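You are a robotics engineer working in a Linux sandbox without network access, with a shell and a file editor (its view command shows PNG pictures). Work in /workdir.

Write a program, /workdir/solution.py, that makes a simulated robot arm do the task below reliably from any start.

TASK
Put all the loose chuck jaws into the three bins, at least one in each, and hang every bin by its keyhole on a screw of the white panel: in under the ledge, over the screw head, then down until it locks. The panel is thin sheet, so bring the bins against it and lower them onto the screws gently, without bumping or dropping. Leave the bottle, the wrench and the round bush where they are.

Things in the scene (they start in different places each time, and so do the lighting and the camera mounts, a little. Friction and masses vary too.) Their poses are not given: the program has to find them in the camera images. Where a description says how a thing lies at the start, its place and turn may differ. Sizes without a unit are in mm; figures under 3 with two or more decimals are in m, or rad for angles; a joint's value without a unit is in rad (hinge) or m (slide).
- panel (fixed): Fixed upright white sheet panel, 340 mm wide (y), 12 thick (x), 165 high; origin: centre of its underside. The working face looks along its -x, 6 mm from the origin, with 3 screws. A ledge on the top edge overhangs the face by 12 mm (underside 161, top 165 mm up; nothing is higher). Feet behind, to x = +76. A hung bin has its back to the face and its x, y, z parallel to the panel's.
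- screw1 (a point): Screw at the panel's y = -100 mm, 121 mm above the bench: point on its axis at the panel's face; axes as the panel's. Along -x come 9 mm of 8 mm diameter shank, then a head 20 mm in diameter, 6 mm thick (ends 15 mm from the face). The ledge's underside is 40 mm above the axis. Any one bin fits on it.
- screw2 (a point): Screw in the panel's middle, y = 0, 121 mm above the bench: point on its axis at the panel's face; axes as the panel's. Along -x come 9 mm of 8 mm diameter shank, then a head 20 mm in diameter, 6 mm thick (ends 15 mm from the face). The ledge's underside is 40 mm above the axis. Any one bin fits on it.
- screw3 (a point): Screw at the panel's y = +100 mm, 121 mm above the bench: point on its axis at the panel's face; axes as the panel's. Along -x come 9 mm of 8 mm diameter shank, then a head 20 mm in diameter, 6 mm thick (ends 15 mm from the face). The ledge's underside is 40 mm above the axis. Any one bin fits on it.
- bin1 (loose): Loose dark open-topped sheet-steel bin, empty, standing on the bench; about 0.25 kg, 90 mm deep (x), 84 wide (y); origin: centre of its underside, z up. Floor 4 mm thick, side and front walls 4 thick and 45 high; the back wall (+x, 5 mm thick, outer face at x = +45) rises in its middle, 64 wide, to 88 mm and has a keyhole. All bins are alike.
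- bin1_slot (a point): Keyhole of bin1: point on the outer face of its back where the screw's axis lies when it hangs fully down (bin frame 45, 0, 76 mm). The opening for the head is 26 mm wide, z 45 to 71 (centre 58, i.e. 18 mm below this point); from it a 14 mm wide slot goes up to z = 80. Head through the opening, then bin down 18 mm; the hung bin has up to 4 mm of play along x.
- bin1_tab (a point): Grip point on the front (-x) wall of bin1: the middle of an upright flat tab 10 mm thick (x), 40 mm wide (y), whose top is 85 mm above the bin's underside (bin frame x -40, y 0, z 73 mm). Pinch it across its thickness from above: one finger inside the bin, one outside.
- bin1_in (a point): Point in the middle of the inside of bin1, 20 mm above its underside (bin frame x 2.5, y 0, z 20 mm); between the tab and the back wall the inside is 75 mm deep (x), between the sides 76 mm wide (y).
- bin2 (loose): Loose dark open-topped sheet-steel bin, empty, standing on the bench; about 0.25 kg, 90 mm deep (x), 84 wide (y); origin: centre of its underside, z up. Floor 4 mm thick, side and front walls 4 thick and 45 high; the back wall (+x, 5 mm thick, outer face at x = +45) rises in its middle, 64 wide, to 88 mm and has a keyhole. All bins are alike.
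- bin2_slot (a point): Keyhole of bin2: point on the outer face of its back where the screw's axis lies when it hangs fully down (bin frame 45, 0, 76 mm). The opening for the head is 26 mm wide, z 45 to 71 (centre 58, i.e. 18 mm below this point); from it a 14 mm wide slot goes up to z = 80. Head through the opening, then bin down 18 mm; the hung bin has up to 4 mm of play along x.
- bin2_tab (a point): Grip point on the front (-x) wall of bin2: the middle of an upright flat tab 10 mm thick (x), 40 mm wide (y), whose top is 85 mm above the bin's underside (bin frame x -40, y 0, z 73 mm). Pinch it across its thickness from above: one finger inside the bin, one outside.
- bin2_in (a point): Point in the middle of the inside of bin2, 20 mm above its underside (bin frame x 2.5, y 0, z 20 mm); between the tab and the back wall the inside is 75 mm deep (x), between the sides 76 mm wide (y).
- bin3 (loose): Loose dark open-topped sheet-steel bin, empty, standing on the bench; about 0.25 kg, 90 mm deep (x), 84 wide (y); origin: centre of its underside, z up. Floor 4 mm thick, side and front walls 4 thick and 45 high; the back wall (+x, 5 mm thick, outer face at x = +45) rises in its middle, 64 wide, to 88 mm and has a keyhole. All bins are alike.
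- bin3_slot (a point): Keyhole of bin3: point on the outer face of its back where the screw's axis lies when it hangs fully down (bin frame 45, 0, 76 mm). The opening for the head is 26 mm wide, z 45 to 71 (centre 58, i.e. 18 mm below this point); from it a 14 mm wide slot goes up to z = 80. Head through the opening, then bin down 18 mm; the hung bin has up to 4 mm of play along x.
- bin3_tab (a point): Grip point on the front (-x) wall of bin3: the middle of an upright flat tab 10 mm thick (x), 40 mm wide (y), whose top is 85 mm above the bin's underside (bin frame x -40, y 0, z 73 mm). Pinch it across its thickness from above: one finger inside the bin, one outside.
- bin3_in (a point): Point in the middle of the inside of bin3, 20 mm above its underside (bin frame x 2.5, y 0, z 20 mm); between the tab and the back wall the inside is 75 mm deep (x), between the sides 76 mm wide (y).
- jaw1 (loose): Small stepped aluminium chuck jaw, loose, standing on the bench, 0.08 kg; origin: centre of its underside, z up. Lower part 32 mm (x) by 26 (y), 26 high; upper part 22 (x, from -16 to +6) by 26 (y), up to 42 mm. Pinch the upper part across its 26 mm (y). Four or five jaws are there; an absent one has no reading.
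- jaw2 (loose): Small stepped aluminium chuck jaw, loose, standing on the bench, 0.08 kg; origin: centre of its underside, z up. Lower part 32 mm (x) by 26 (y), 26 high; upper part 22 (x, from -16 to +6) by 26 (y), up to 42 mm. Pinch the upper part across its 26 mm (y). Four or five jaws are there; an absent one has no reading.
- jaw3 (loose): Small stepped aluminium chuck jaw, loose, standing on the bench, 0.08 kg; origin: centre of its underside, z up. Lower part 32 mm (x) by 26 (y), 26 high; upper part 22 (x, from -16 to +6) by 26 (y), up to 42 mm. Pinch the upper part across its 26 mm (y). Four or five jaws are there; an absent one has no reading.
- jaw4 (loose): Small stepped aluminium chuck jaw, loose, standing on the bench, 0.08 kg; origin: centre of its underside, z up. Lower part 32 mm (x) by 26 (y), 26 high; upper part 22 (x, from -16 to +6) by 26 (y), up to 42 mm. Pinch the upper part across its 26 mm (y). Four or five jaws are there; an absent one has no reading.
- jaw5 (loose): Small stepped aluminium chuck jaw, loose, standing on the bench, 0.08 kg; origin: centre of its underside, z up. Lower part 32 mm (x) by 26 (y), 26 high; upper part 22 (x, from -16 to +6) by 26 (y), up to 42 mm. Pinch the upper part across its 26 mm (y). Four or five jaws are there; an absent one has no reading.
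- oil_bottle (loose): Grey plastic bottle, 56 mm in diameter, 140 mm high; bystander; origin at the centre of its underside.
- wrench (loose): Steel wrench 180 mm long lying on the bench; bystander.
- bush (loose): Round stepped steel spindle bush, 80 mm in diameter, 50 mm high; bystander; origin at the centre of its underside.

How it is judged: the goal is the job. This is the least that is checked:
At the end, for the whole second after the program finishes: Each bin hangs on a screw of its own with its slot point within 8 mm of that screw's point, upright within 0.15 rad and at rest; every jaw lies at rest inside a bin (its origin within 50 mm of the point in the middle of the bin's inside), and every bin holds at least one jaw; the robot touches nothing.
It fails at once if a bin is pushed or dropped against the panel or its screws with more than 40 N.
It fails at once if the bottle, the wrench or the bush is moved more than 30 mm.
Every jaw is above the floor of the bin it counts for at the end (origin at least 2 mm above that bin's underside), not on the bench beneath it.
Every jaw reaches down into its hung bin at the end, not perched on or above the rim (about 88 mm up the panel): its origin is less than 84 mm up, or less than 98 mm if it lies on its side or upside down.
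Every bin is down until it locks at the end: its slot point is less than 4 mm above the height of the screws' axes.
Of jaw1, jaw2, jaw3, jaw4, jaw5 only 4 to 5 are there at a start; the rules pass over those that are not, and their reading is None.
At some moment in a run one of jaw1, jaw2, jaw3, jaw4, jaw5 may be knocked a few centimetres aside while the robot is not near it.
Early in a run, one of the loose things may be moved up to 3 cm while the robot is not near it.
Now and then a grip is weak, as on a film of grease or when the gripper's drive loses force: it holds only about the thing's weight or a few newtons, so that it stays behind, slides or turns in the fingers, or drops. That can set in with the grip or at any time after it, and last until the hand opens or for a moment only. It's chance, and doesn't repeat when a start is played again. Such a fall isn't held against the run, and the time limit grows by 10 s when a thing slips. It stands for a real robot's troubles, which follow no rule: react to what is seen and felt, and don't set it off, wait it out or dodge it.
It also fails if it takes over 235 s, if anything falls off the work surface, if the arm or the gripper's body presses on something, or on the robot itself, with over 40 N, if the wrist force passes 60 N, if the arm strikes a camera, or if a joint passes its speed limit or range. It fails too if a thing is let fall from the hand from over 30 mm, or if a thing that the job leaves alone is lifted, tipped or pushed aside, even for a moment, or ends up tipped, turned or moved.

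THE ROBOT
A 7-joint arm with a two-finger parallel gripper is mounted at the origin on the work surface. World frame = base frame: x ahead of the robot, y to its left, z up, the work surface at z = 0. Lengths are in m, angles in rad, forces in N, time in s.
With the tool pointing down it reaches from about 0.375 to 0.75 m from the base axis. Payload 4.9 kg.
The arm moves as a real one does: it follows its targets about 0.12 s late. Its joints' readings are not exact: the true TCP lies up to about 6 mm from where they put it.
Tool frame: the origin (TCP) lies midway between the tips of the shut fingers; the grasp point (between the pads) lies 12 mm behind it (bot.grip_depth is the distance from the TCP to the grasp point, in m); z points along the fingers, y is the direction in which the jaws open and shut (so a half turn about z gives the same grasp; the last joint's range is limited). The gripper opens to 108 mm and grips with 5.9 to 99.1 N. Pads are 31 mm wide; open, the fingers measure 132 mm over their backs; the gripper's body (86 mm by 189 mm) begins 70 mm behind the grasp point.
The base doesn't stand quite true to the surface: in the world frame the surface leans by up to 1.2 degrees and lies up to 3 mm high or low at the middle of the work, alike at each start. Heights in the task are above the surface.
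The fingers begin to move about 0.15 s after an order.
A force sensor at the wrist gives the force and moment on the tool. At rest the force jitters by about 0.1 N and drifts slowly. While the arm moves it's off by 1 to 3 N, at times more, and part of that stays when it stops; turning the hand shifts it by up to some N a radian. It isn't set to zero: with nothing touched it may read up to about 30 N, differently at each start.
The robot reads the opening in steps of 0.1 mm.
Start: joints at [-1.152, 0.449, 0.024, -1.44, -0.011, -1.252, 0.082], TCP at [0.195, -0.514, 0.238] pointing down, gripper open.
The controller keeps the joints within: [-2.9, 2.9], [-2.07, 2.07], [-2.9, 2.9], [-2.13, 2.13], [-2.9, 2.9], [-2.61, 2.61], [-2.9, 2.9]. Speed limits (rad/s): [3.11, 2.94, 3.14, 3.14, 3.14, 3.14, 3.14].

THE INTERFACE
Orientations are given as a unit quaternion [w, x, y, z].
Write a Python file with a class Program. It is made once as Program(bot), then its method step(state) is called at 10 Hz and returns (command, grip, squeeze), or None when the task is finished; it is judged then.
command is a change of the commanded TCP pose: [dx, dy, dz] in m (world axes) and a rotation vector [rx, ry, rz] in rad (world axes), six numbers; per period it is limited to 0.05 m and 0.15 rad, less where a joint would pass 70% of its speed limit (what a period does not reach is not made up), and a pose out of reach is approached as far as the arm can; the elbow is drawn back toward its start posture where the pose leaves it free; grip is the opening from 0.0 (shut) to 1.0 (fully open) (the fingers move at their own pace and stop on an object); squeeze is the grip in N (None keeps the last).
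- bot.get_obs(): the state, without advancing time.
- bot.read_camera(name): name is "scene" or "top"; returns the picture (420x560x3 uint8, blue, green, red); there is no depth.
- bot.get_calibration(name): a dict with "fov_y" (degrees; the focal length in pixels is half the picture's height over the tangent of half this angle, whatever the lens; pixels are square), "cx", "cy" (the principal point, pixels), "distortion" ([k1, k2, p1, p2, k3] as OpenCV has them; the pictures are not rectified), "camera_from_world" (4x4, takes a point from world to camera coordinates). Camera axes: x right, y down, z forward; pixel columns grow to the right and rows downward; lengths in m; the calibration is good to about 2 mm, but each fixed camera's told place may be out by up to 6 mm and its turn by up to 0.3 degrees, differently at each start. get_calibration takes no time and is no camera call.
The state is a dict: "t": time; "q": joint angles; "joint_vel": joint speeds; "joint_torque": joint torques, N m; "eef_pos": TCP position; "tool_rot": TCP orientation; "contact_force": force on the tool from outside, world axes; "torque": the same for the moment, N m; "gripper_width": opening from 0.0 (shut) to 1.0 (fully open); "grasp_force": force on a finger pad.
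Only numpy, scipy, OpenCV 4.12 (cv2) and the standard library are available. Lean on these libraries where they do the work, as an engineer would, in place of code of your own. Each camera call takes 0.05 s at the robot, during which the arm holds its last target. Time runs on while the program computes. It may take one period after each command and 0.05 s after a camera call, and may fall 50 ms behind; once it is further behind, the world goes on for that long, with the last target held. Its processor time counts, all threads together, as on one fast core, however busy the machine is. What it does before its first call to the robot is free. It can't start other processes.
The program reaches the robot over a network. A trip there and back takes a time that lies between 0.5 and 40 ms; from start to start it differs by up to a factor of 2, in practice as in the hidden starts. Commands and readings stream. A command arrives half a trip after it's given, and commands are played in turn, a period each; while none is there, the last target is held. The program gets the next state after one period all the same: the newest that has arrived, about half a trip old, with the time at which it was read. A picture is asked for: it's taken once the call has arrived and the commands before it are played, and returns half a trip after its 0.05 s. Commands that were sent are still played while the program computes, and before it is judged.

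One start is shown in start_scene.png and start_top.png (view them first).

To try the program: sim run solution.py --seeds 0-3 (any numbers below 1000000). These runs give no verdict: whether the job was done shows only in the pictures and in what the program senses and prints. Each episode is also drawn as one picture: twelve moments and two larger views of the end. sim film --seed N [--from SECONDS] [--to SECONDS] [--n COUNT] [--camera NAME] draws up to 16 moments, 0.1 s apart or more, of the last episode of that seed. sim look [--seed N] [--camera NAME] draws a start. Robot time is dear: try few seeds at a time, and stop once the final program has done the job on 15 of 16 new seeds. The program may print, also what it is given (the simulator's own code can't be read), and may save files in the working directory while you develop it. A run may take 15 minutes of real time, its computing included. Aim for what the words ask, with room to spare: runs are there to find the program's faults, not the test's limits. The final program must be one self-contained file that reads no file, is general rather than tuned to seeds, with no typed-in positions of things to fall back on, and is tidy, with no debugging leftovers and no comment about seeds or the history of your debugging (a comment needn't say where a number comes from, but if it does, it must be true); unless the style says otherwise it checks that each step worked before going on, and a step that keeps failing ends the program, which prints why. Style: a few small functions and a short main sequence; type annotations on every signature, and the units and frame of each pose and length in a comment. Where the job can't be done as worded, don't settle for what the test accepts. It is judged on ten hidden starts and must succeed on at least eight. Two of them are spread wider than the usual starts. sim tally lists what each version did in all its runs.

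View /workdir/start_scene.png

View /workdir/start_top.png

```bash
cd /workdir; ls -la; sim --help; sim run --help; sim look --help; sim film --help; nproc; python3 -V
```

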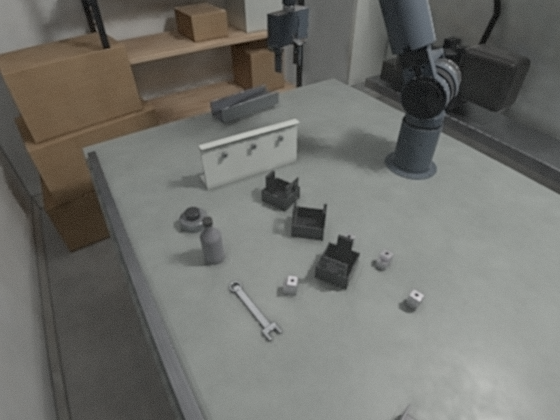

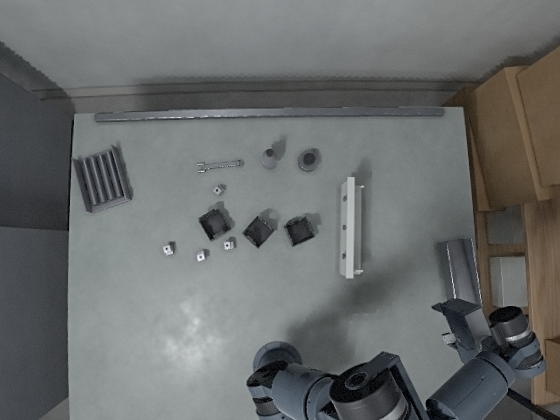

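```text
total 596
drwxr-xr-x  3 agent agent   4096 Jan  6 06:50 .
drwxr-xr-x 23 root  root    4096 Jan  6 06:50 ..
drwxr-xr-x  2 agent agent   4096 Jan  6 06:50 pics
-rw-r--r--  1 agent agent 305822 Jan  1  1970 start_scene.png
-rw-r--r--  1 agent agent 288667 Jan  1  1970 start_top.png
usage: sim [-h] {run,look,film,tally} ...

positional arguments:
  {run,look,film,tally}

options:
  -h, --help            show this help message and exit
usage: sim run [-h] [--seeds SEEDS] [--film] program

positional arguments:
  program

options:
  -h, --help     show this help message and exit
  --seeds SEEDS
  --film
usage: sim look [-h] [--seed SEED] [--camera CAMERA]

options:
  -h, --help       show this help message and exit
  --seed SEED
  --camera CAMERA
usage: sim film [-h] [--seed SEED] [--from START] [--to STOP] [--n N]
                [--camera CAMERA]

options:
  -h, --help       show this help message and exit
  --seed SEED
  --from START
  --to STOP
  --n N
  --camera CAMERA
4
Python 3.13.15
```

```bash
cd /workdir; mkdir -p data; cat > grab.py <<'E'
import numpy as np, pickle, os, time
class Program:
    def __init__(s, bot):
        s.bot=bot
    def step(s, st):
        b=s.bot
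        d={'st':st,'cal':{c:b.get_calibration(c) for c in('scene','top')},'im':{c:[b.read_camera(c) for _ in range(4)] for c in('scene','top')}}
        n=len(os.listdir('data'))
        pickle.dump(d,open(f'data/g{n:02d}.pkl','wb'))
        print(n,st,d['cal'],b.grip_depth,[x for x in dir(b) if x[0]!='_'], b.get_obs()['t'])
        return None
E
time sim run grab.py --seeds 0-1; ls data pics; python3 -c "import matplotlib"; python3 -m pip list 2>/dev/null
```

```text
seed 0: ran (1.82 s)
  peaks (forces smoothed over 0.04 s; joint_speed as a share of its limit): {'wrist_N': 0.02, 'joint_speed': 0.0}
  printed:
    0 {'t': 0.0, 'q': array([-1.15181775,  0.44930825,  0.02438679, -1.44023737, -0.01105243,
           -1.25237474,  0.08163572]), 'joint_vel': array([-0.00091126, -0.00044405, -0.00060031,  0.00030052,  0.00032994,
            0.00206653,  0.00038767]), 'joint_torque': array([-1.27203117e-01, -4.47615825e+01, -2.16134805e+00,  1.64078239e+01,
           -8.60996682e-01, -2.95901607e-02,  5.96657877e-02]), 'eef_pos': array([ 0.19521902, -0.51412829,  0.23843347]), 'tool_rot': array([-8.93764275e-05,  8.23063636e-01, -5.67949152e-01, -5.98187126e-05]), 'contact_force': array([  3.24660445,   6.1561506 , -10.30620476]), 'torque': array([ 0.20057354, -0.01098666,  0.05412107]), 'grasp_force': 0.0, 'gripper_width': 1.0004557291666667} {'scene': {'fov_y': 63.55438617789394, 'cx': 279.8707571603466, 'cy': 201.06461147430895, 'distortion': array([-0.06763664,  0.        ,  0.        ,  0.        ,  0.        ]), 'camera_from_world': array([[-0.84858228,  0.52895895, -0.0105141 ,  0.46088045],
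           [ 0.36523896,  0.57132546, -0.73497464, -0.14601239],
           [-0.38276444, -0.62752661, -0.67801308,  1.22936437],
           [ 0.        ,  0.        ,  0.        ,  1.        ]])}, 'top': {'fov_y': 65.16264404997861, 'cx': 273.33495734561257, 'cy': 210.35931457479663, 'distortion': array([-0.0727877,  0.       ,  0.       ,  0.       ,  0.       ]), 'camera_from_world': array([[-7.46924046e-03, -9.99828686e-01,  1.69354604e-02,
             9.66195939e-04],
           [-9.95249876e-01,  5.78894515e-03, -9.71811328e-02,
             5.72024914e-01],
           [ 9.70664458e-02, -1.75808841e-02, -9.95122614e-01,
             1.18026734e+00],
           [ 0.00000000e+00,  0.00000000e+00,  0.00000000e+00,
             1.00000000e+00]])}} 0.0115 ['PlanningError', 'get_calibration', 'get_obs', 'grip_depth', 'read_camera'] 0.5167
seed 1: ran (1.86 s)
  peaks (forces smoothed over 0.04 s; joint_speed as a share of its limit): {'wrist_N': 0.02, 'joint_speed': 0.0}
  printed:
    1 {'t': 0.0, 'q': array([-1.15179481,  0.44932927,  0.0243548 , -1.4402602 , -0.01104595,
           -1.25231407,  0.08159038]), 'joint_vel': array([-0.0007796 , -0.00010968,  0.00111748,  0.00107943,  0.00044296,
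            0.0013831 ,  0.00064562]), 'joint_torque': array([-1.18497801e-01, -4.46968067e+01, -2.13020795e+00,  1.64849323e+01,
           -8.03295206e-01, -4.71170838e-03,  5.86515726e-02]), 'eef_pos': array([ 0.19522054, -0.51413517,  0.23841528]), 'tool_rot': array([-8.21821554e-05,  8.23074333e-01, -5.67933652e-01, -5.44557876e-05]), 'contact_force': array([ 0.89359452, -5.92860277, -2.65920679]), 'torque': array([ 0.01924122, -0.01182309,  0.01082255]), 'grasp_force': 0.0, 'gripper_width': 1.0004557291666667} {'scene': {'fov_y': 63.55438617789394, 'cx': 279.8707571603466, 'cy': 201.06461147430895, 'distortion': array([-0.06763664,  0.        ,  0.        ,  0.        ,  0.        ]), 'camera_from_world': array([[-0.83373968,  0.55199818, -0.01327277,  0.44959895],
           [ 0.37981055,  0.55588781, -0.73941374, -0.16379505],
           [-0.40077687, -0.62151971, -0.67312046,  1.20065971],
           [ 0.        ,  0.        ,  0.        ,  1.        ]])}, 'top': {'fov_y': 65.16264404997861, 'cx': 273.33495734561257, 'cy': 210.35931457479663, 'distortion': array([-0.0727877,  0.       ,  0.       ,  0.       ,  0.       ]), 'camera_from_world': array([[-0.02017403, -0.99972367,  0.01206632,  0.02300495],
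           [-0.99408368,  0.01876897, -0.106983  ,  0.56765663],
           [ 0.10672697, -0.01415321, -0.99418763,  1.19726792],
           [ 0.        ,  0.        ,  0.        ,  1.        ]])}} 0.0115 ['PlanningError', 'get_calibration', 'get_obs', 'grip_depth', 'read_camera'] 0.55
2 run
data:
g00.pkl
g01.pkl

pics:

real	0m2.598s
user	0m0.019s
sys	0m0.007s
Traceback (most recent call last):
  File "<string>", line 1, in <module>
    import matplotlib
ModuleNotFoundError: No module named 'matplotlib'
```

```bash
cd /workdir; sed -i '/print(n/d' grab.py; sim run grab.py --seeds 2-19 | tail -1; cat > v.py <<'E'
import pickle,cv2,numpy as np
D=[pickle.load(open(f'data/g{i:02d}.pkl','rb')) for i in range(20)]
for c,(x0,x1,y0,y1) in(('top',(120,440,100,340)),('scene',(130,470,90,370))):
    ims=[cv2.resize(np.mean(d['im'][c],0).astype(np.uint8)[y0:y1,x0:x1],None,fx=1.3,fy=1.3,interpolation=cv2.INTER_CUBIC) for d in D]
    cv2.imwrite(f'pics/all_{c}.png',np.vstack([np.hstack(ims[i:i+4]) for i in range(0,20,4)]))
    cv2.imwrite(f'pics/z_{c}.png',cv2.resize(np.mean(D[0]['im'][c],0).astype(np.uint8)[y0:y1,x0:x1],None,fx=5,fy=5,interpolation=cv2.INTER_CUBIC))
    print(np.std(np.array(D[0]['im'][c],float),0,ddof=1).mean())
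E
python3 v.py
```

View /workdir/pics/all_top.png

View /workdir/pics/all_scene.png

View /workdir/pics/z_top.png

View /workdir/pics/z_scene.png

```text
18 run
1.469321975148772
2.1381598170905396
```

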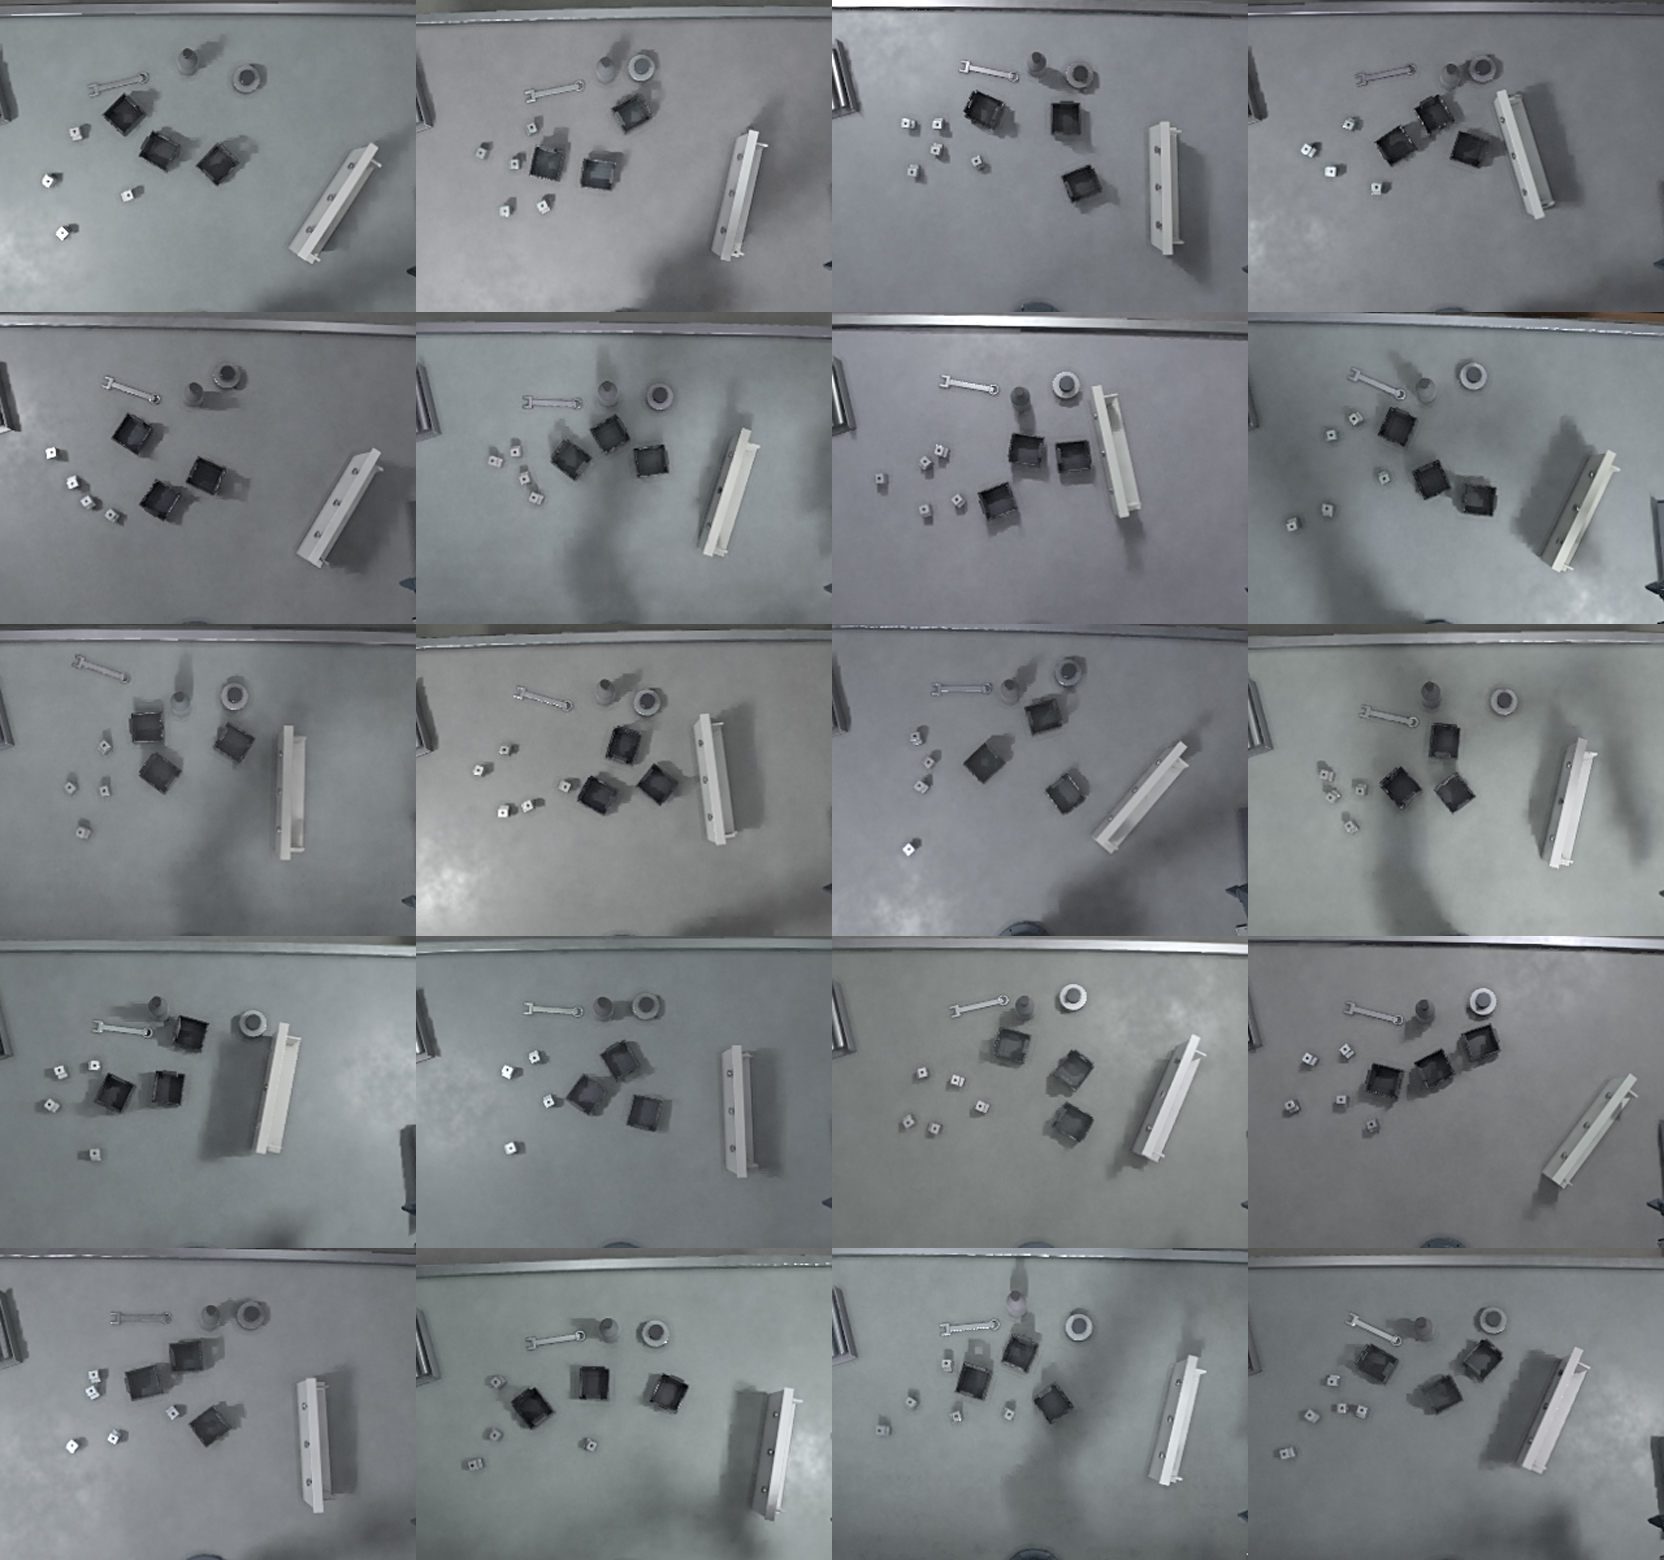

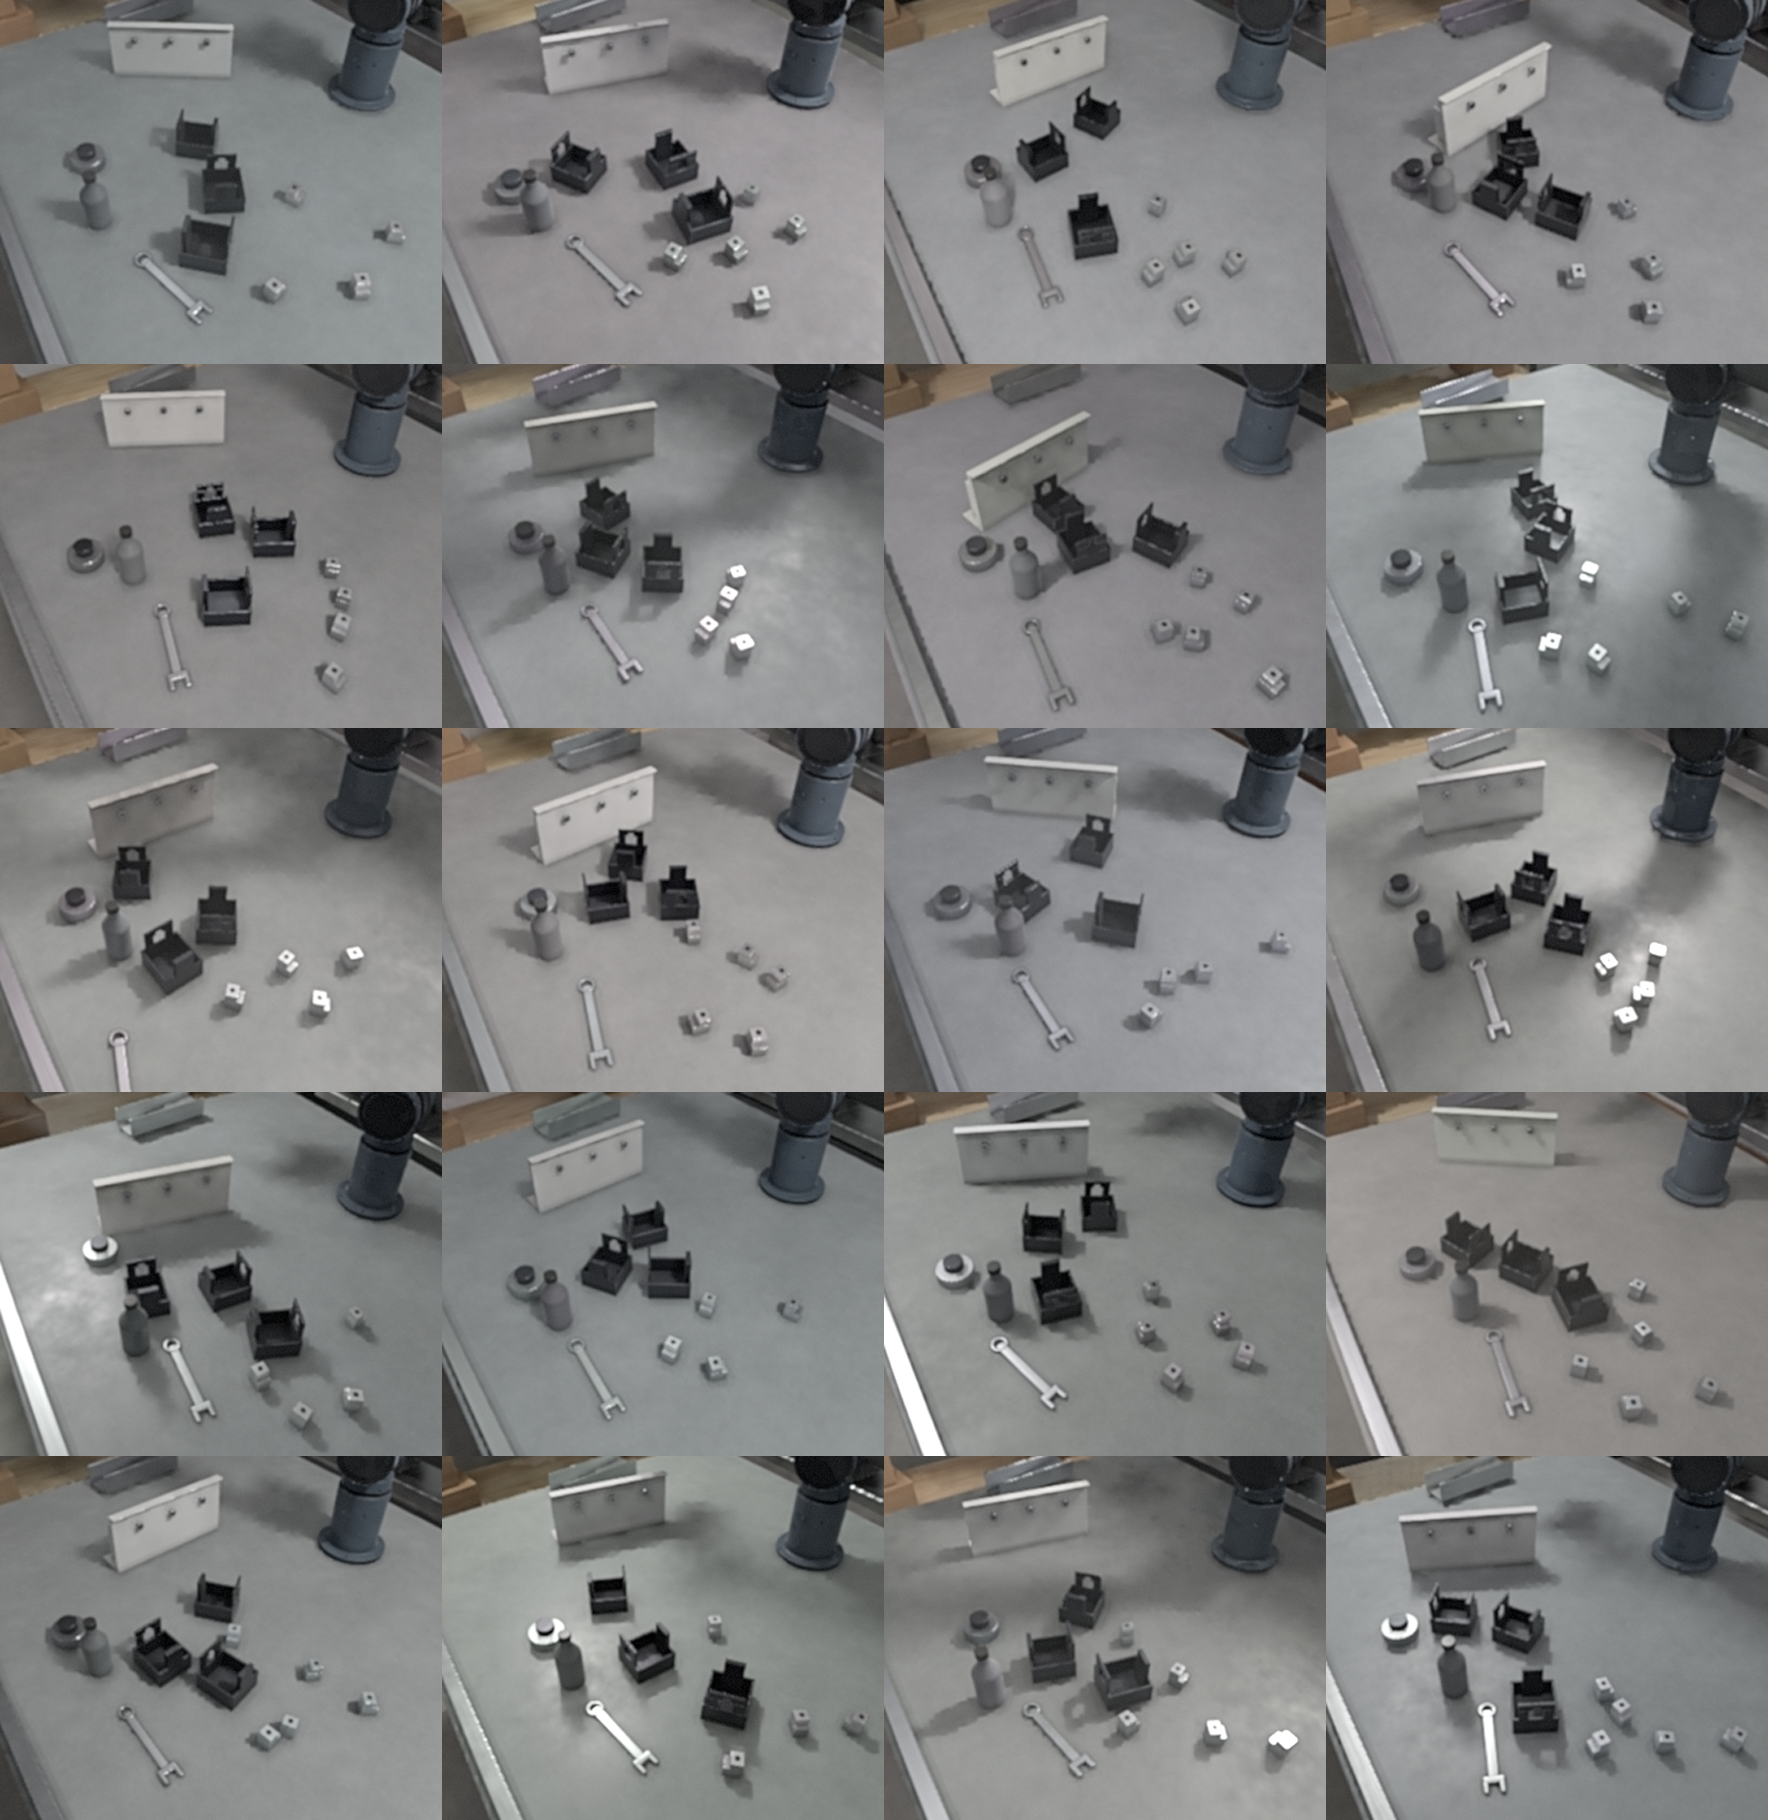

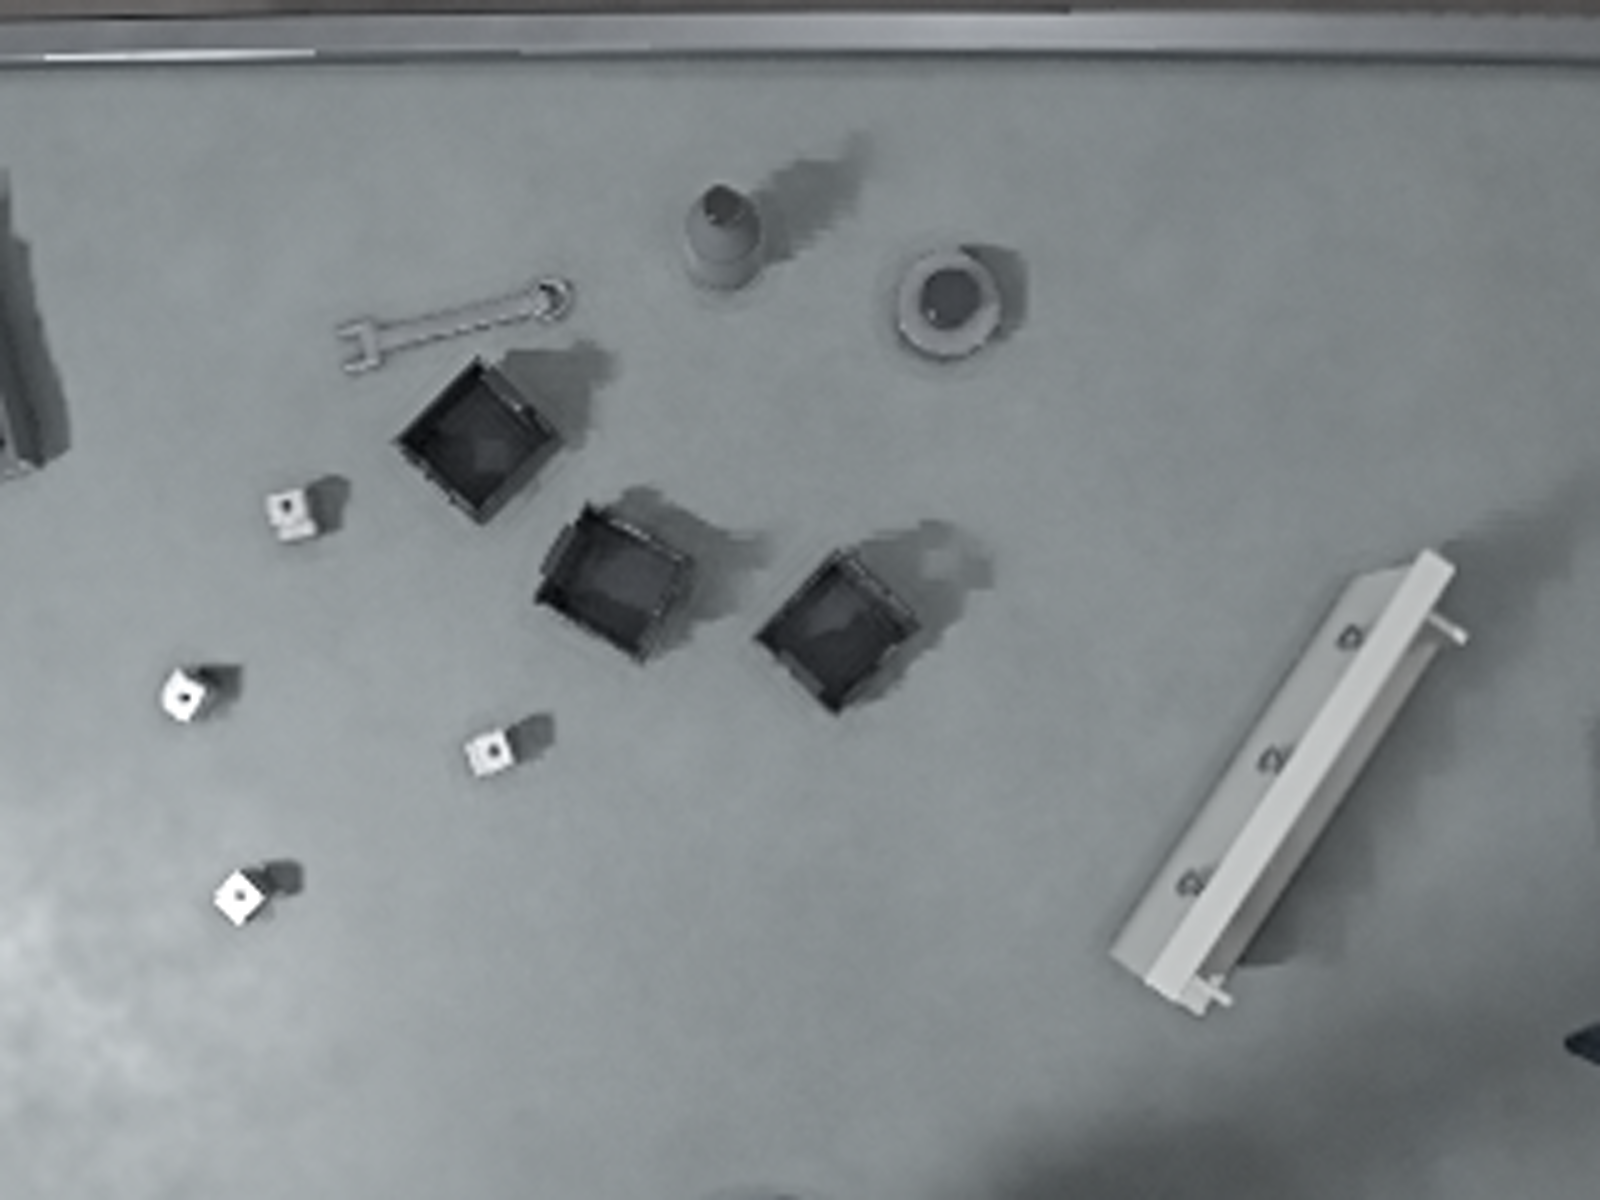

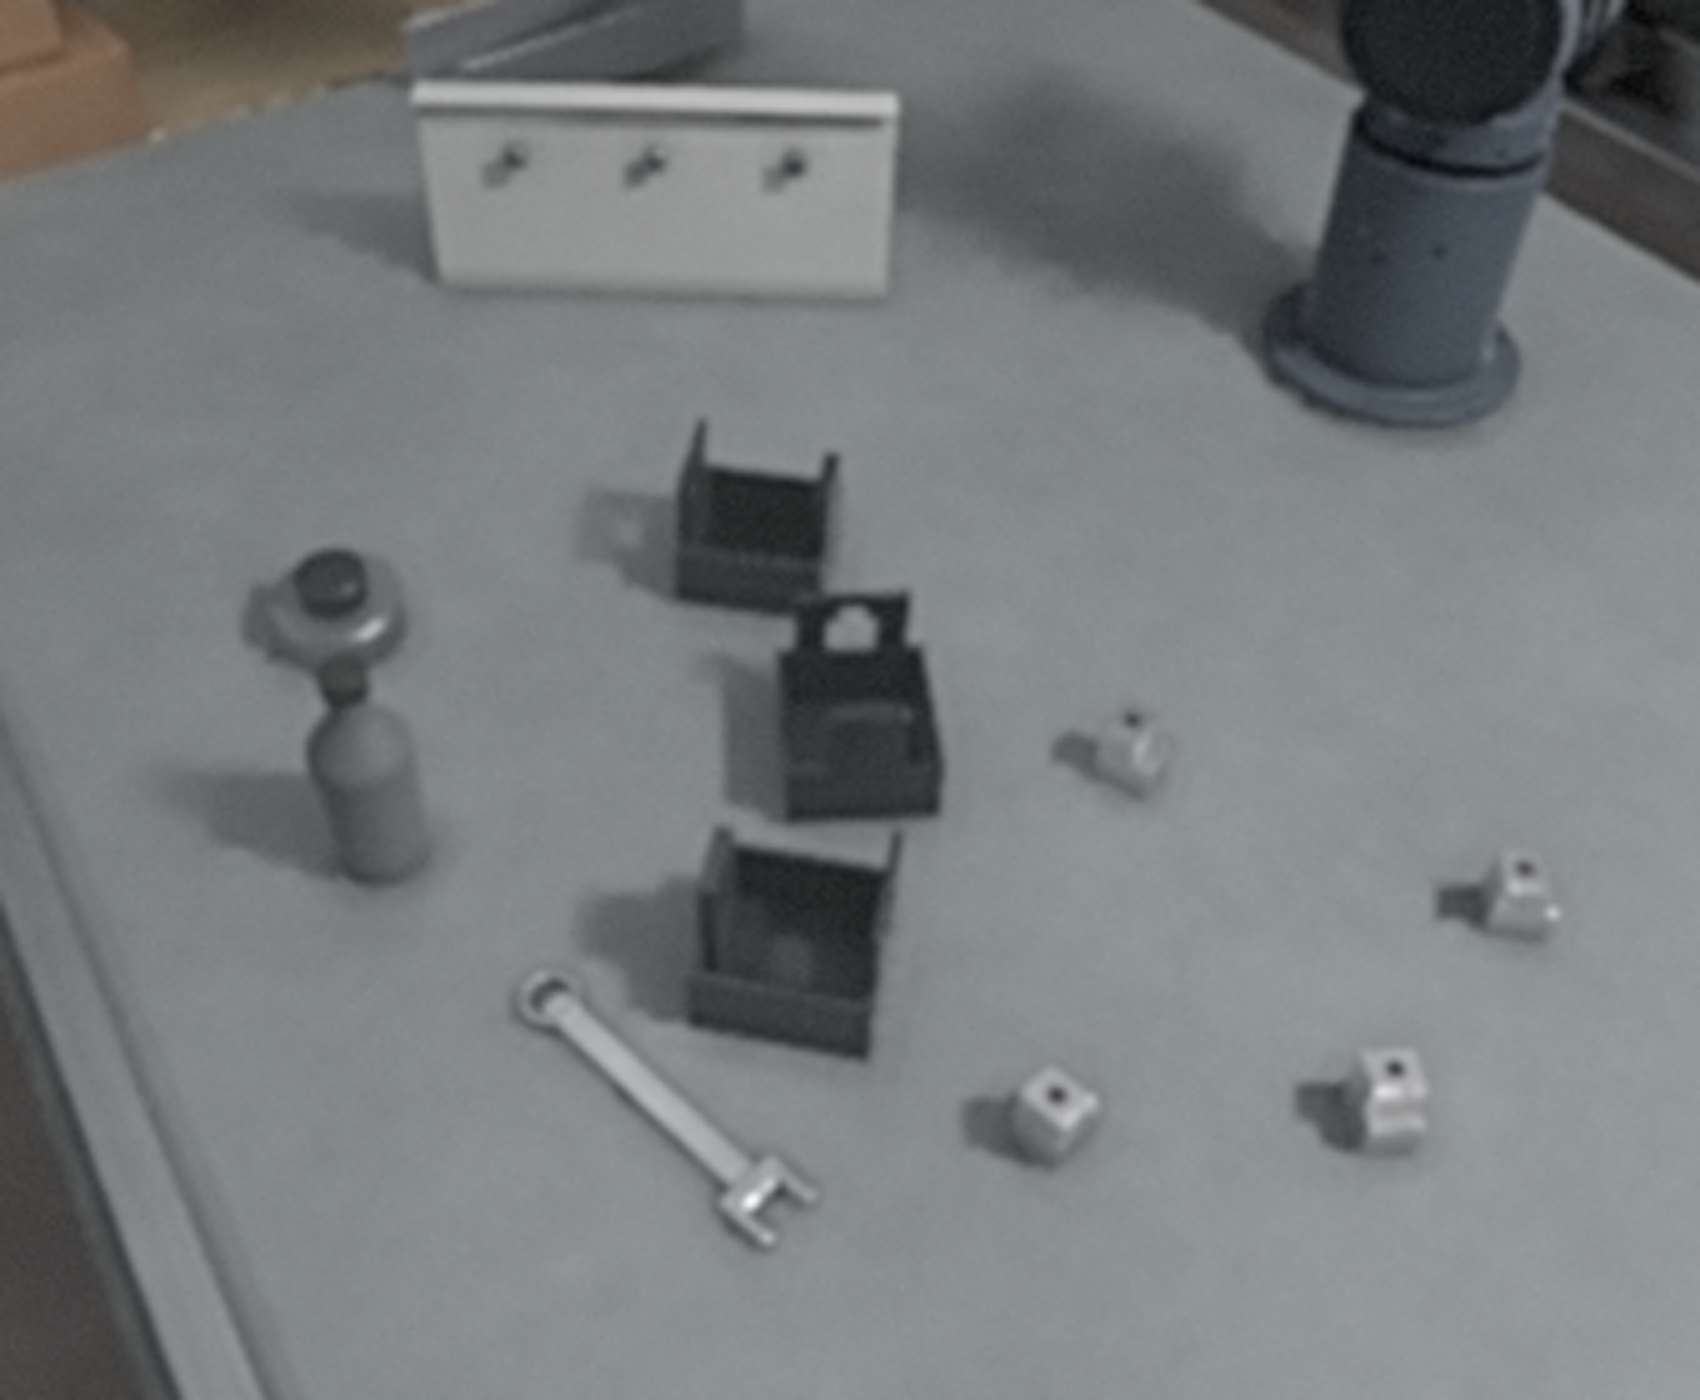

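```bash
cd /workdir; cat > probe.py <<'E'
import numpy as np, pickle, os
from scipy.spatial.transform import Rotation as Ro
def down(yaw): return Ro.from_euler('z',yaw)*Ro.from_euler('x',np.pi)
class Program:
    def __init__(s, bot):
        s.bot=bot; s.g=s.main(); s.grip=1.; s.log=[]; s.shots=[]
    def step(s, st):
        s.st=st; s.log.append(st)
        try: c=next(s.g)
        except StopIteration:
            pickle.dump(dict(log=s.log,shots=s.shots,cal={c:s.bot.get_calibration(c) for c in('scene','top')}),open(f'data/p{len([f for f in os.listdir("data") if f[0]=="p"])}.pkl','wb')); return None
        return c,s.grip,40.
    def R(s): return Ro.from_quat(np.roll(s.st['tool_rot'],-1))
    def wait(s,n):
        for _ in range(n): yield np.zeros(6)
    def go(s,p,R,v=.35):
        p0=s.st['eef_pos'].copy(); d=np.array(p)-p0; w=(R*s.R().inv()).as_rotvec()
        n=int(max(np.linalg.norm(d)/v,np.linalg.norm(w)/.9,.3)*15)+1
        u=np.diff((1-np.cos(np.linspace(0,np.pi,n+1)))/2)
        for k in u: yield np.r_[d*k,w*k]
        e=[]
        for i in range(6):
            yield np.zeros(6); e.append(np.linalg.norm(s.st['eef_pos']-p)*1e3)
        print('go',np.round(p,2),np.round(e,2),np.round((s.st['eef_pos']-p)*1e3,2),np.round((R*s.R().inv()).magnitude(),4),s.st['q'].round(2),s.st['contact_force'].round(1))
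    def shot(s): s.shots.append((s.st,{c:[s.bot.read_camera(c) for _ in range(2)] for c in('scene','top')}))
    def touch(s):
        f0=s.st['contact_force'].copy(); L=[]
        for i in range(60):
            f=s.st['contact_force']-f0; L.append((round(s.st['eef_pos'][2]*1e3,2),round(f[2],1)))
            if f[2]>4: break
            yield np.r_[0,0,-.0008,0,0,0]
        for i in range(5):
            yield np.zeros(6); f=s.st['contact_force']-f0; L.append((round(s.st['eef_pos'][2]*1e3,2),round(f[2],1)))
        print('touch',s.st['eef_pos'].round(4),[(float(a),float(b)) for a,b in L[-11:]])
    def main(s):
        s.shot()
        yield from s.go([.42,-.25,.27],down(-.5))
        for p,y in(([.45,-.1,.2],0),([.6,.1,.2],1.0),([.4,.25,.2],-.6),([.4,.25,.2],1.0)):
            yield from s.go(p,down(y)); s.shot()
        s.grip=0
        for i in range(14):
            yield np.zeros(6); print(round(s.st['gripper_width'],2),end=' ')
        s.shot()
        for p in([.2,.4],[.55,.42],[.36,-.1]):
            a=np.arctan2(p[1],p[0])
            yield from s.go([*p,.2],down(a))
            yield from s.go([*p,.016],down(a)); yield from s.touch(); s.shot()
            yield from s.go([*p,.2],down(a))
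E
sim run probe.py --seeds 0-1
```

```text
seed 0: ran (44.86 s)
  peaks (forces smoothed over 0.04 s; joint_speed as a share of its limit): {'wrist_N': 39.42, 'joint_speed': 0.34}
  printed:
    go [ 0.42 -0.25  0.27] [0.91 0.61 1.12 0.98 0.63 0.4 ] [-0.23 -0.33  0.03] 0.0006 [-0.59  0.27  0.17 -1.6  -0.05 -1.27  0.09] [  2.7   6.2 -10.5]
    go [ 0.45 -0.1   0.2 ] [1.29 0.27 0.78 0.55 0.25 0.11] [ 0.09 -0.05  0.01] 0.0001 [-0.27  0.28  0.17 -1.81 -0.05 -1.06 -0.08] [  2.6   6.  -10.4]
    go [0.6 0.1 0.2] [0.81 0.06 0.41 0.38 0.22 0.17] [-0.06  0.13  0.09] 0.0007 [ 0.05  0.55  0.3  -1.37 -0.16 -1.24 -0.64] [  2.6   5.6 -10.6]
    go [0.4  0.25 0.2 ] [0.5  0.38 0.48 0.35 0.27 0.29] [ 0.17  0.2  -0.12] 0.0004 [ 0.73  0.36 -0.11 -1.71  0.04 -1.08  1.2 ] [  2.9   5.9 -10.3]
    go [0.4  0.25 0.2 ] [0.65 0.48 0.19 0.09 0.12 0.16] [0.11 0.11 0.03] 0.0008 [ 0.58  0.31  0.08 -1.76 -0.03 -1.07 -0.33] [  2.6   5.5 -10.4]
    1.0 0.99 0.89 0.77 0.64 0.52 0.4 0.28 0.15 0.04 0.0 0.0 0.0 0.0 go [0.2 0.4 0.2] [1.03 0.23 1.06 1.04 0.67 0.39] [ 0.35 -0.17  0.  ] 0.0008 [ 1.13  0.27  0.08 -1.82 -0.02 -1.05  0.11] [  2.6   5.5 -10.1]
    go [0.2  0.4  0.02] [2.41 0.92 0.58 0.65 1.08 1.09] [-0.19  0.67  0.83] 0.0021 [ 1.19  0.57  0.   -2.   -0.   -0.56  0.09] [ 2.4  5.3 -9.9]
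    touch [ 0.1997  0.4002 -0.0137] [(-10.18, -0.3), (-10.99, -0.1), (-11.79, -0.5), (-12.59, -0.2), (-13.41, -0.3), (-13.7, 22.8), (-13.75, 33.6), (-13.77, 33.1), (-13.75, 33.7), (-13.77, 34.0), (-13.74, 33.9)]
    go [0.2 0.4 0.2] [3.52 2.08 2.03 1.96 1.95 1.95] [-0.09 -0.14 -1.94] 0.0011 [ 1.27  0.31 -0.1  -1.79  0.03 -1.05  0.06] [  2.3   5.7 -10.4]
    go [0.55 0.42 0.2 ] [2.49 1.37 0.2  1.07 0.96 0.72] [-0.17  0.18  0.68] 0.0008 [ 0.7   0.8   0.02 -0.94 -0.02 -1.41  0.07] [  2.7   5.4 -10.3]
    go [0.55 0.42 0.02] [2.47 0.37 0.73 0.74 0.49 0.35] [0.34 0.03 0.07] 0.0008 [ 0.69  0.95  0.05 -1.16 -0.04 -1.03  0.08] [  2.4   5.8 -10. ]
    touch [ 0.5503  0.4199 -0.0108] [(-7.17, -0.2), (-7.98, 0.0), (-8.79, -0.1), (-9.58, -0.2), (-10.39, 0.0), (-10.79, 9.9), (-10.8, 13.0), (-10.8, 15.7), (-10.83, 18.6), (-10.87, 20.0), (-10.84, 21.4)]
    go [0.55 0.42 0.2 ] [3.05 1.74 1.64 1.52 1.49 1.46] [-0.1  -0.04 -1.46] 0.0006 [ 0.65  0.77  0.14 -0.97 -0.1  -1.4   0.11] [  2.5   5.7 -10.2]
    go [ 0.36 -0.1   0.2 ] [1.23 0.31 0.74 0.65 0.45 0.28] [0.11 0.25 0.07] 0.0004 [ 0.14  0.22 -0.35 -1.93  0.09 -1.01  0.02] [  2.9   6.1 -10.3]
    go [ 0.36 -0.1   0.02] [2.74 0.79 0.65 0.95 0.97 0.97] [ 0.53 -0.27  0.76] 0.0021 [ 0.05  0.57 -0.29 -2.12  0.34 -0.5  -0.22] [  3.    6.1 -10.2]
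    touch [ 0.3599 -0.1002 -0.0038] [(0.23, -0.0), (-0.55, 0.2), (-1.37, -0.1), (-2.16, 0.2), (-2.97, -0.0), (-3.7, 21.0), (-3.74, 37.6), (-3.76, 38.8), (-3.75, 39.1), (-3.76, 39.1), (-3.76, 39.1)]
    go [ 0.36 -0.1   0.2 ] [4.18 2.03 2.07 1.69 1.4  1.2 ] [ 0.07 -0.1  -1.2 ] 0.0012 [ 0.24  0.26 -0.48 -1.9   0.14 -1.01 -0.03] [  2.7   6.3 -10.5]
seed 1: stopped at 27.97 s: the force at the wrist passed 60 N (27.97 s)
  peaks (forces smoothed over 0.04 s; joint_speed as a share of its limit): {'wrist_N': 65.66, 'joint_speed': 0.34}
  printed:
    go [ 0.42 -0.25  0.27] [0.89 0.65 1.12 0.95 0.6  0.39] [-0.24 -0.31  0.03] 0.0006 [-0.59  0.27  0.17 -1.6  -0.05 -1.27  0.09] [ 1.2 -5.6 -2.8]
    go [ 0.45 -0.1   0.2 ] [1.31 0.26 0.75 0.59 0.29 0.11] [ 0.09 -0.06  0.01] 0.0001 [-0.27  0.28  0.17 -1.81 -0.05 -1.06 -0.08] [ 1.1 -5.2 -3. ]
    go [0.6 0.1 0.2] [0.78 0.08 0.44 0.42 0.25 0.17] [-0.04  0.11  0.12] 0.0006 [ 0.05  0.55  0.3  -1.37 -0.16 -1.24 -0.64] [ 0.6 -5.2 -2.8]
    go [0.4  0.25 0.2 ] [0.5  0.42 0.48 0.34 0.3  0.31] [ 0.17  0.22 -0.13] 0.0004 [ 0.73  0.36 -0.11 -1.71  0.04 -1.08  1.2 ] [ 1.  -5.7 -2.6]
    go [0.4  0.25 0.2 ] [0.67 0.46 0.21 0.09 0.1  0.17] [0.13 0.11 0.02] 0.0008 [ 0.58  0.31  0.08 -1.76 -0.03 -1.07 -0.33] [ 1.  -5.2 -2.4]
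    1.0 0.99 0.89 0.77 0.64 0.52 0.4 0.28 0.15 0.04 0.0 0.0 0.0 0.0 go [0.2 0.4 0.2] [1.04 0.24 1.05 1.02 0.68 0.39] [ 0.33 -0.21  0.01] 0.0008 [ 1.13  0.27  0.08 -1.82 -0.02 -1.05  0.11] [ 0.6 -5.3 -2.7]
    go [0.2  0.4  0.02] [2.4  0.9  0.52 0.65 1.13 1.09] [-0.14  0.69  0.84] 0.0022 [ 1.19  0.57  0.   -2.   -0.   -0.56  0.09] [ 0.8 -5.4 -2.6]
    touch [ 0.1997  0.4002 -0.0138] [(-10.18, -0.0), (-10.98, 0.0), (-11.79, 0.3), (-12.59, 0.3), (-13.37, 0.2), (-13.71, 23.5), (-13.75, 33.9), (-13.76, 33.5), (-13.76, 34.2), (-13.75, 34.4), (-13.76, 34.3)]
    go [0.2 0.4 0.2] [3.5  2.03 2.01 1.93 1.94 1.93] [-0.12 -0.12 -1.92] 0.0011 [ 1.27  0.31 -0.1  -1.79  0.03 -1.05  0.06] [ 0.9 -5.1 -2.7]
    go [0.55 0.42 0.2 ] [2.48 1.33 0.19 1.08 0.95 0.72] [-0.18  0.17  0.67] 0.0007 [ 0.7   0.8   0.02 -0.94 -0.02 -1.41  0.07] [ 1.1 -5.5 -2.7]
seed 0 drawn, picture: /workdir/pics/film_22_0.png
seed 1 drawn, picture: /workdir/pics/film_22_1.png
2 run
```

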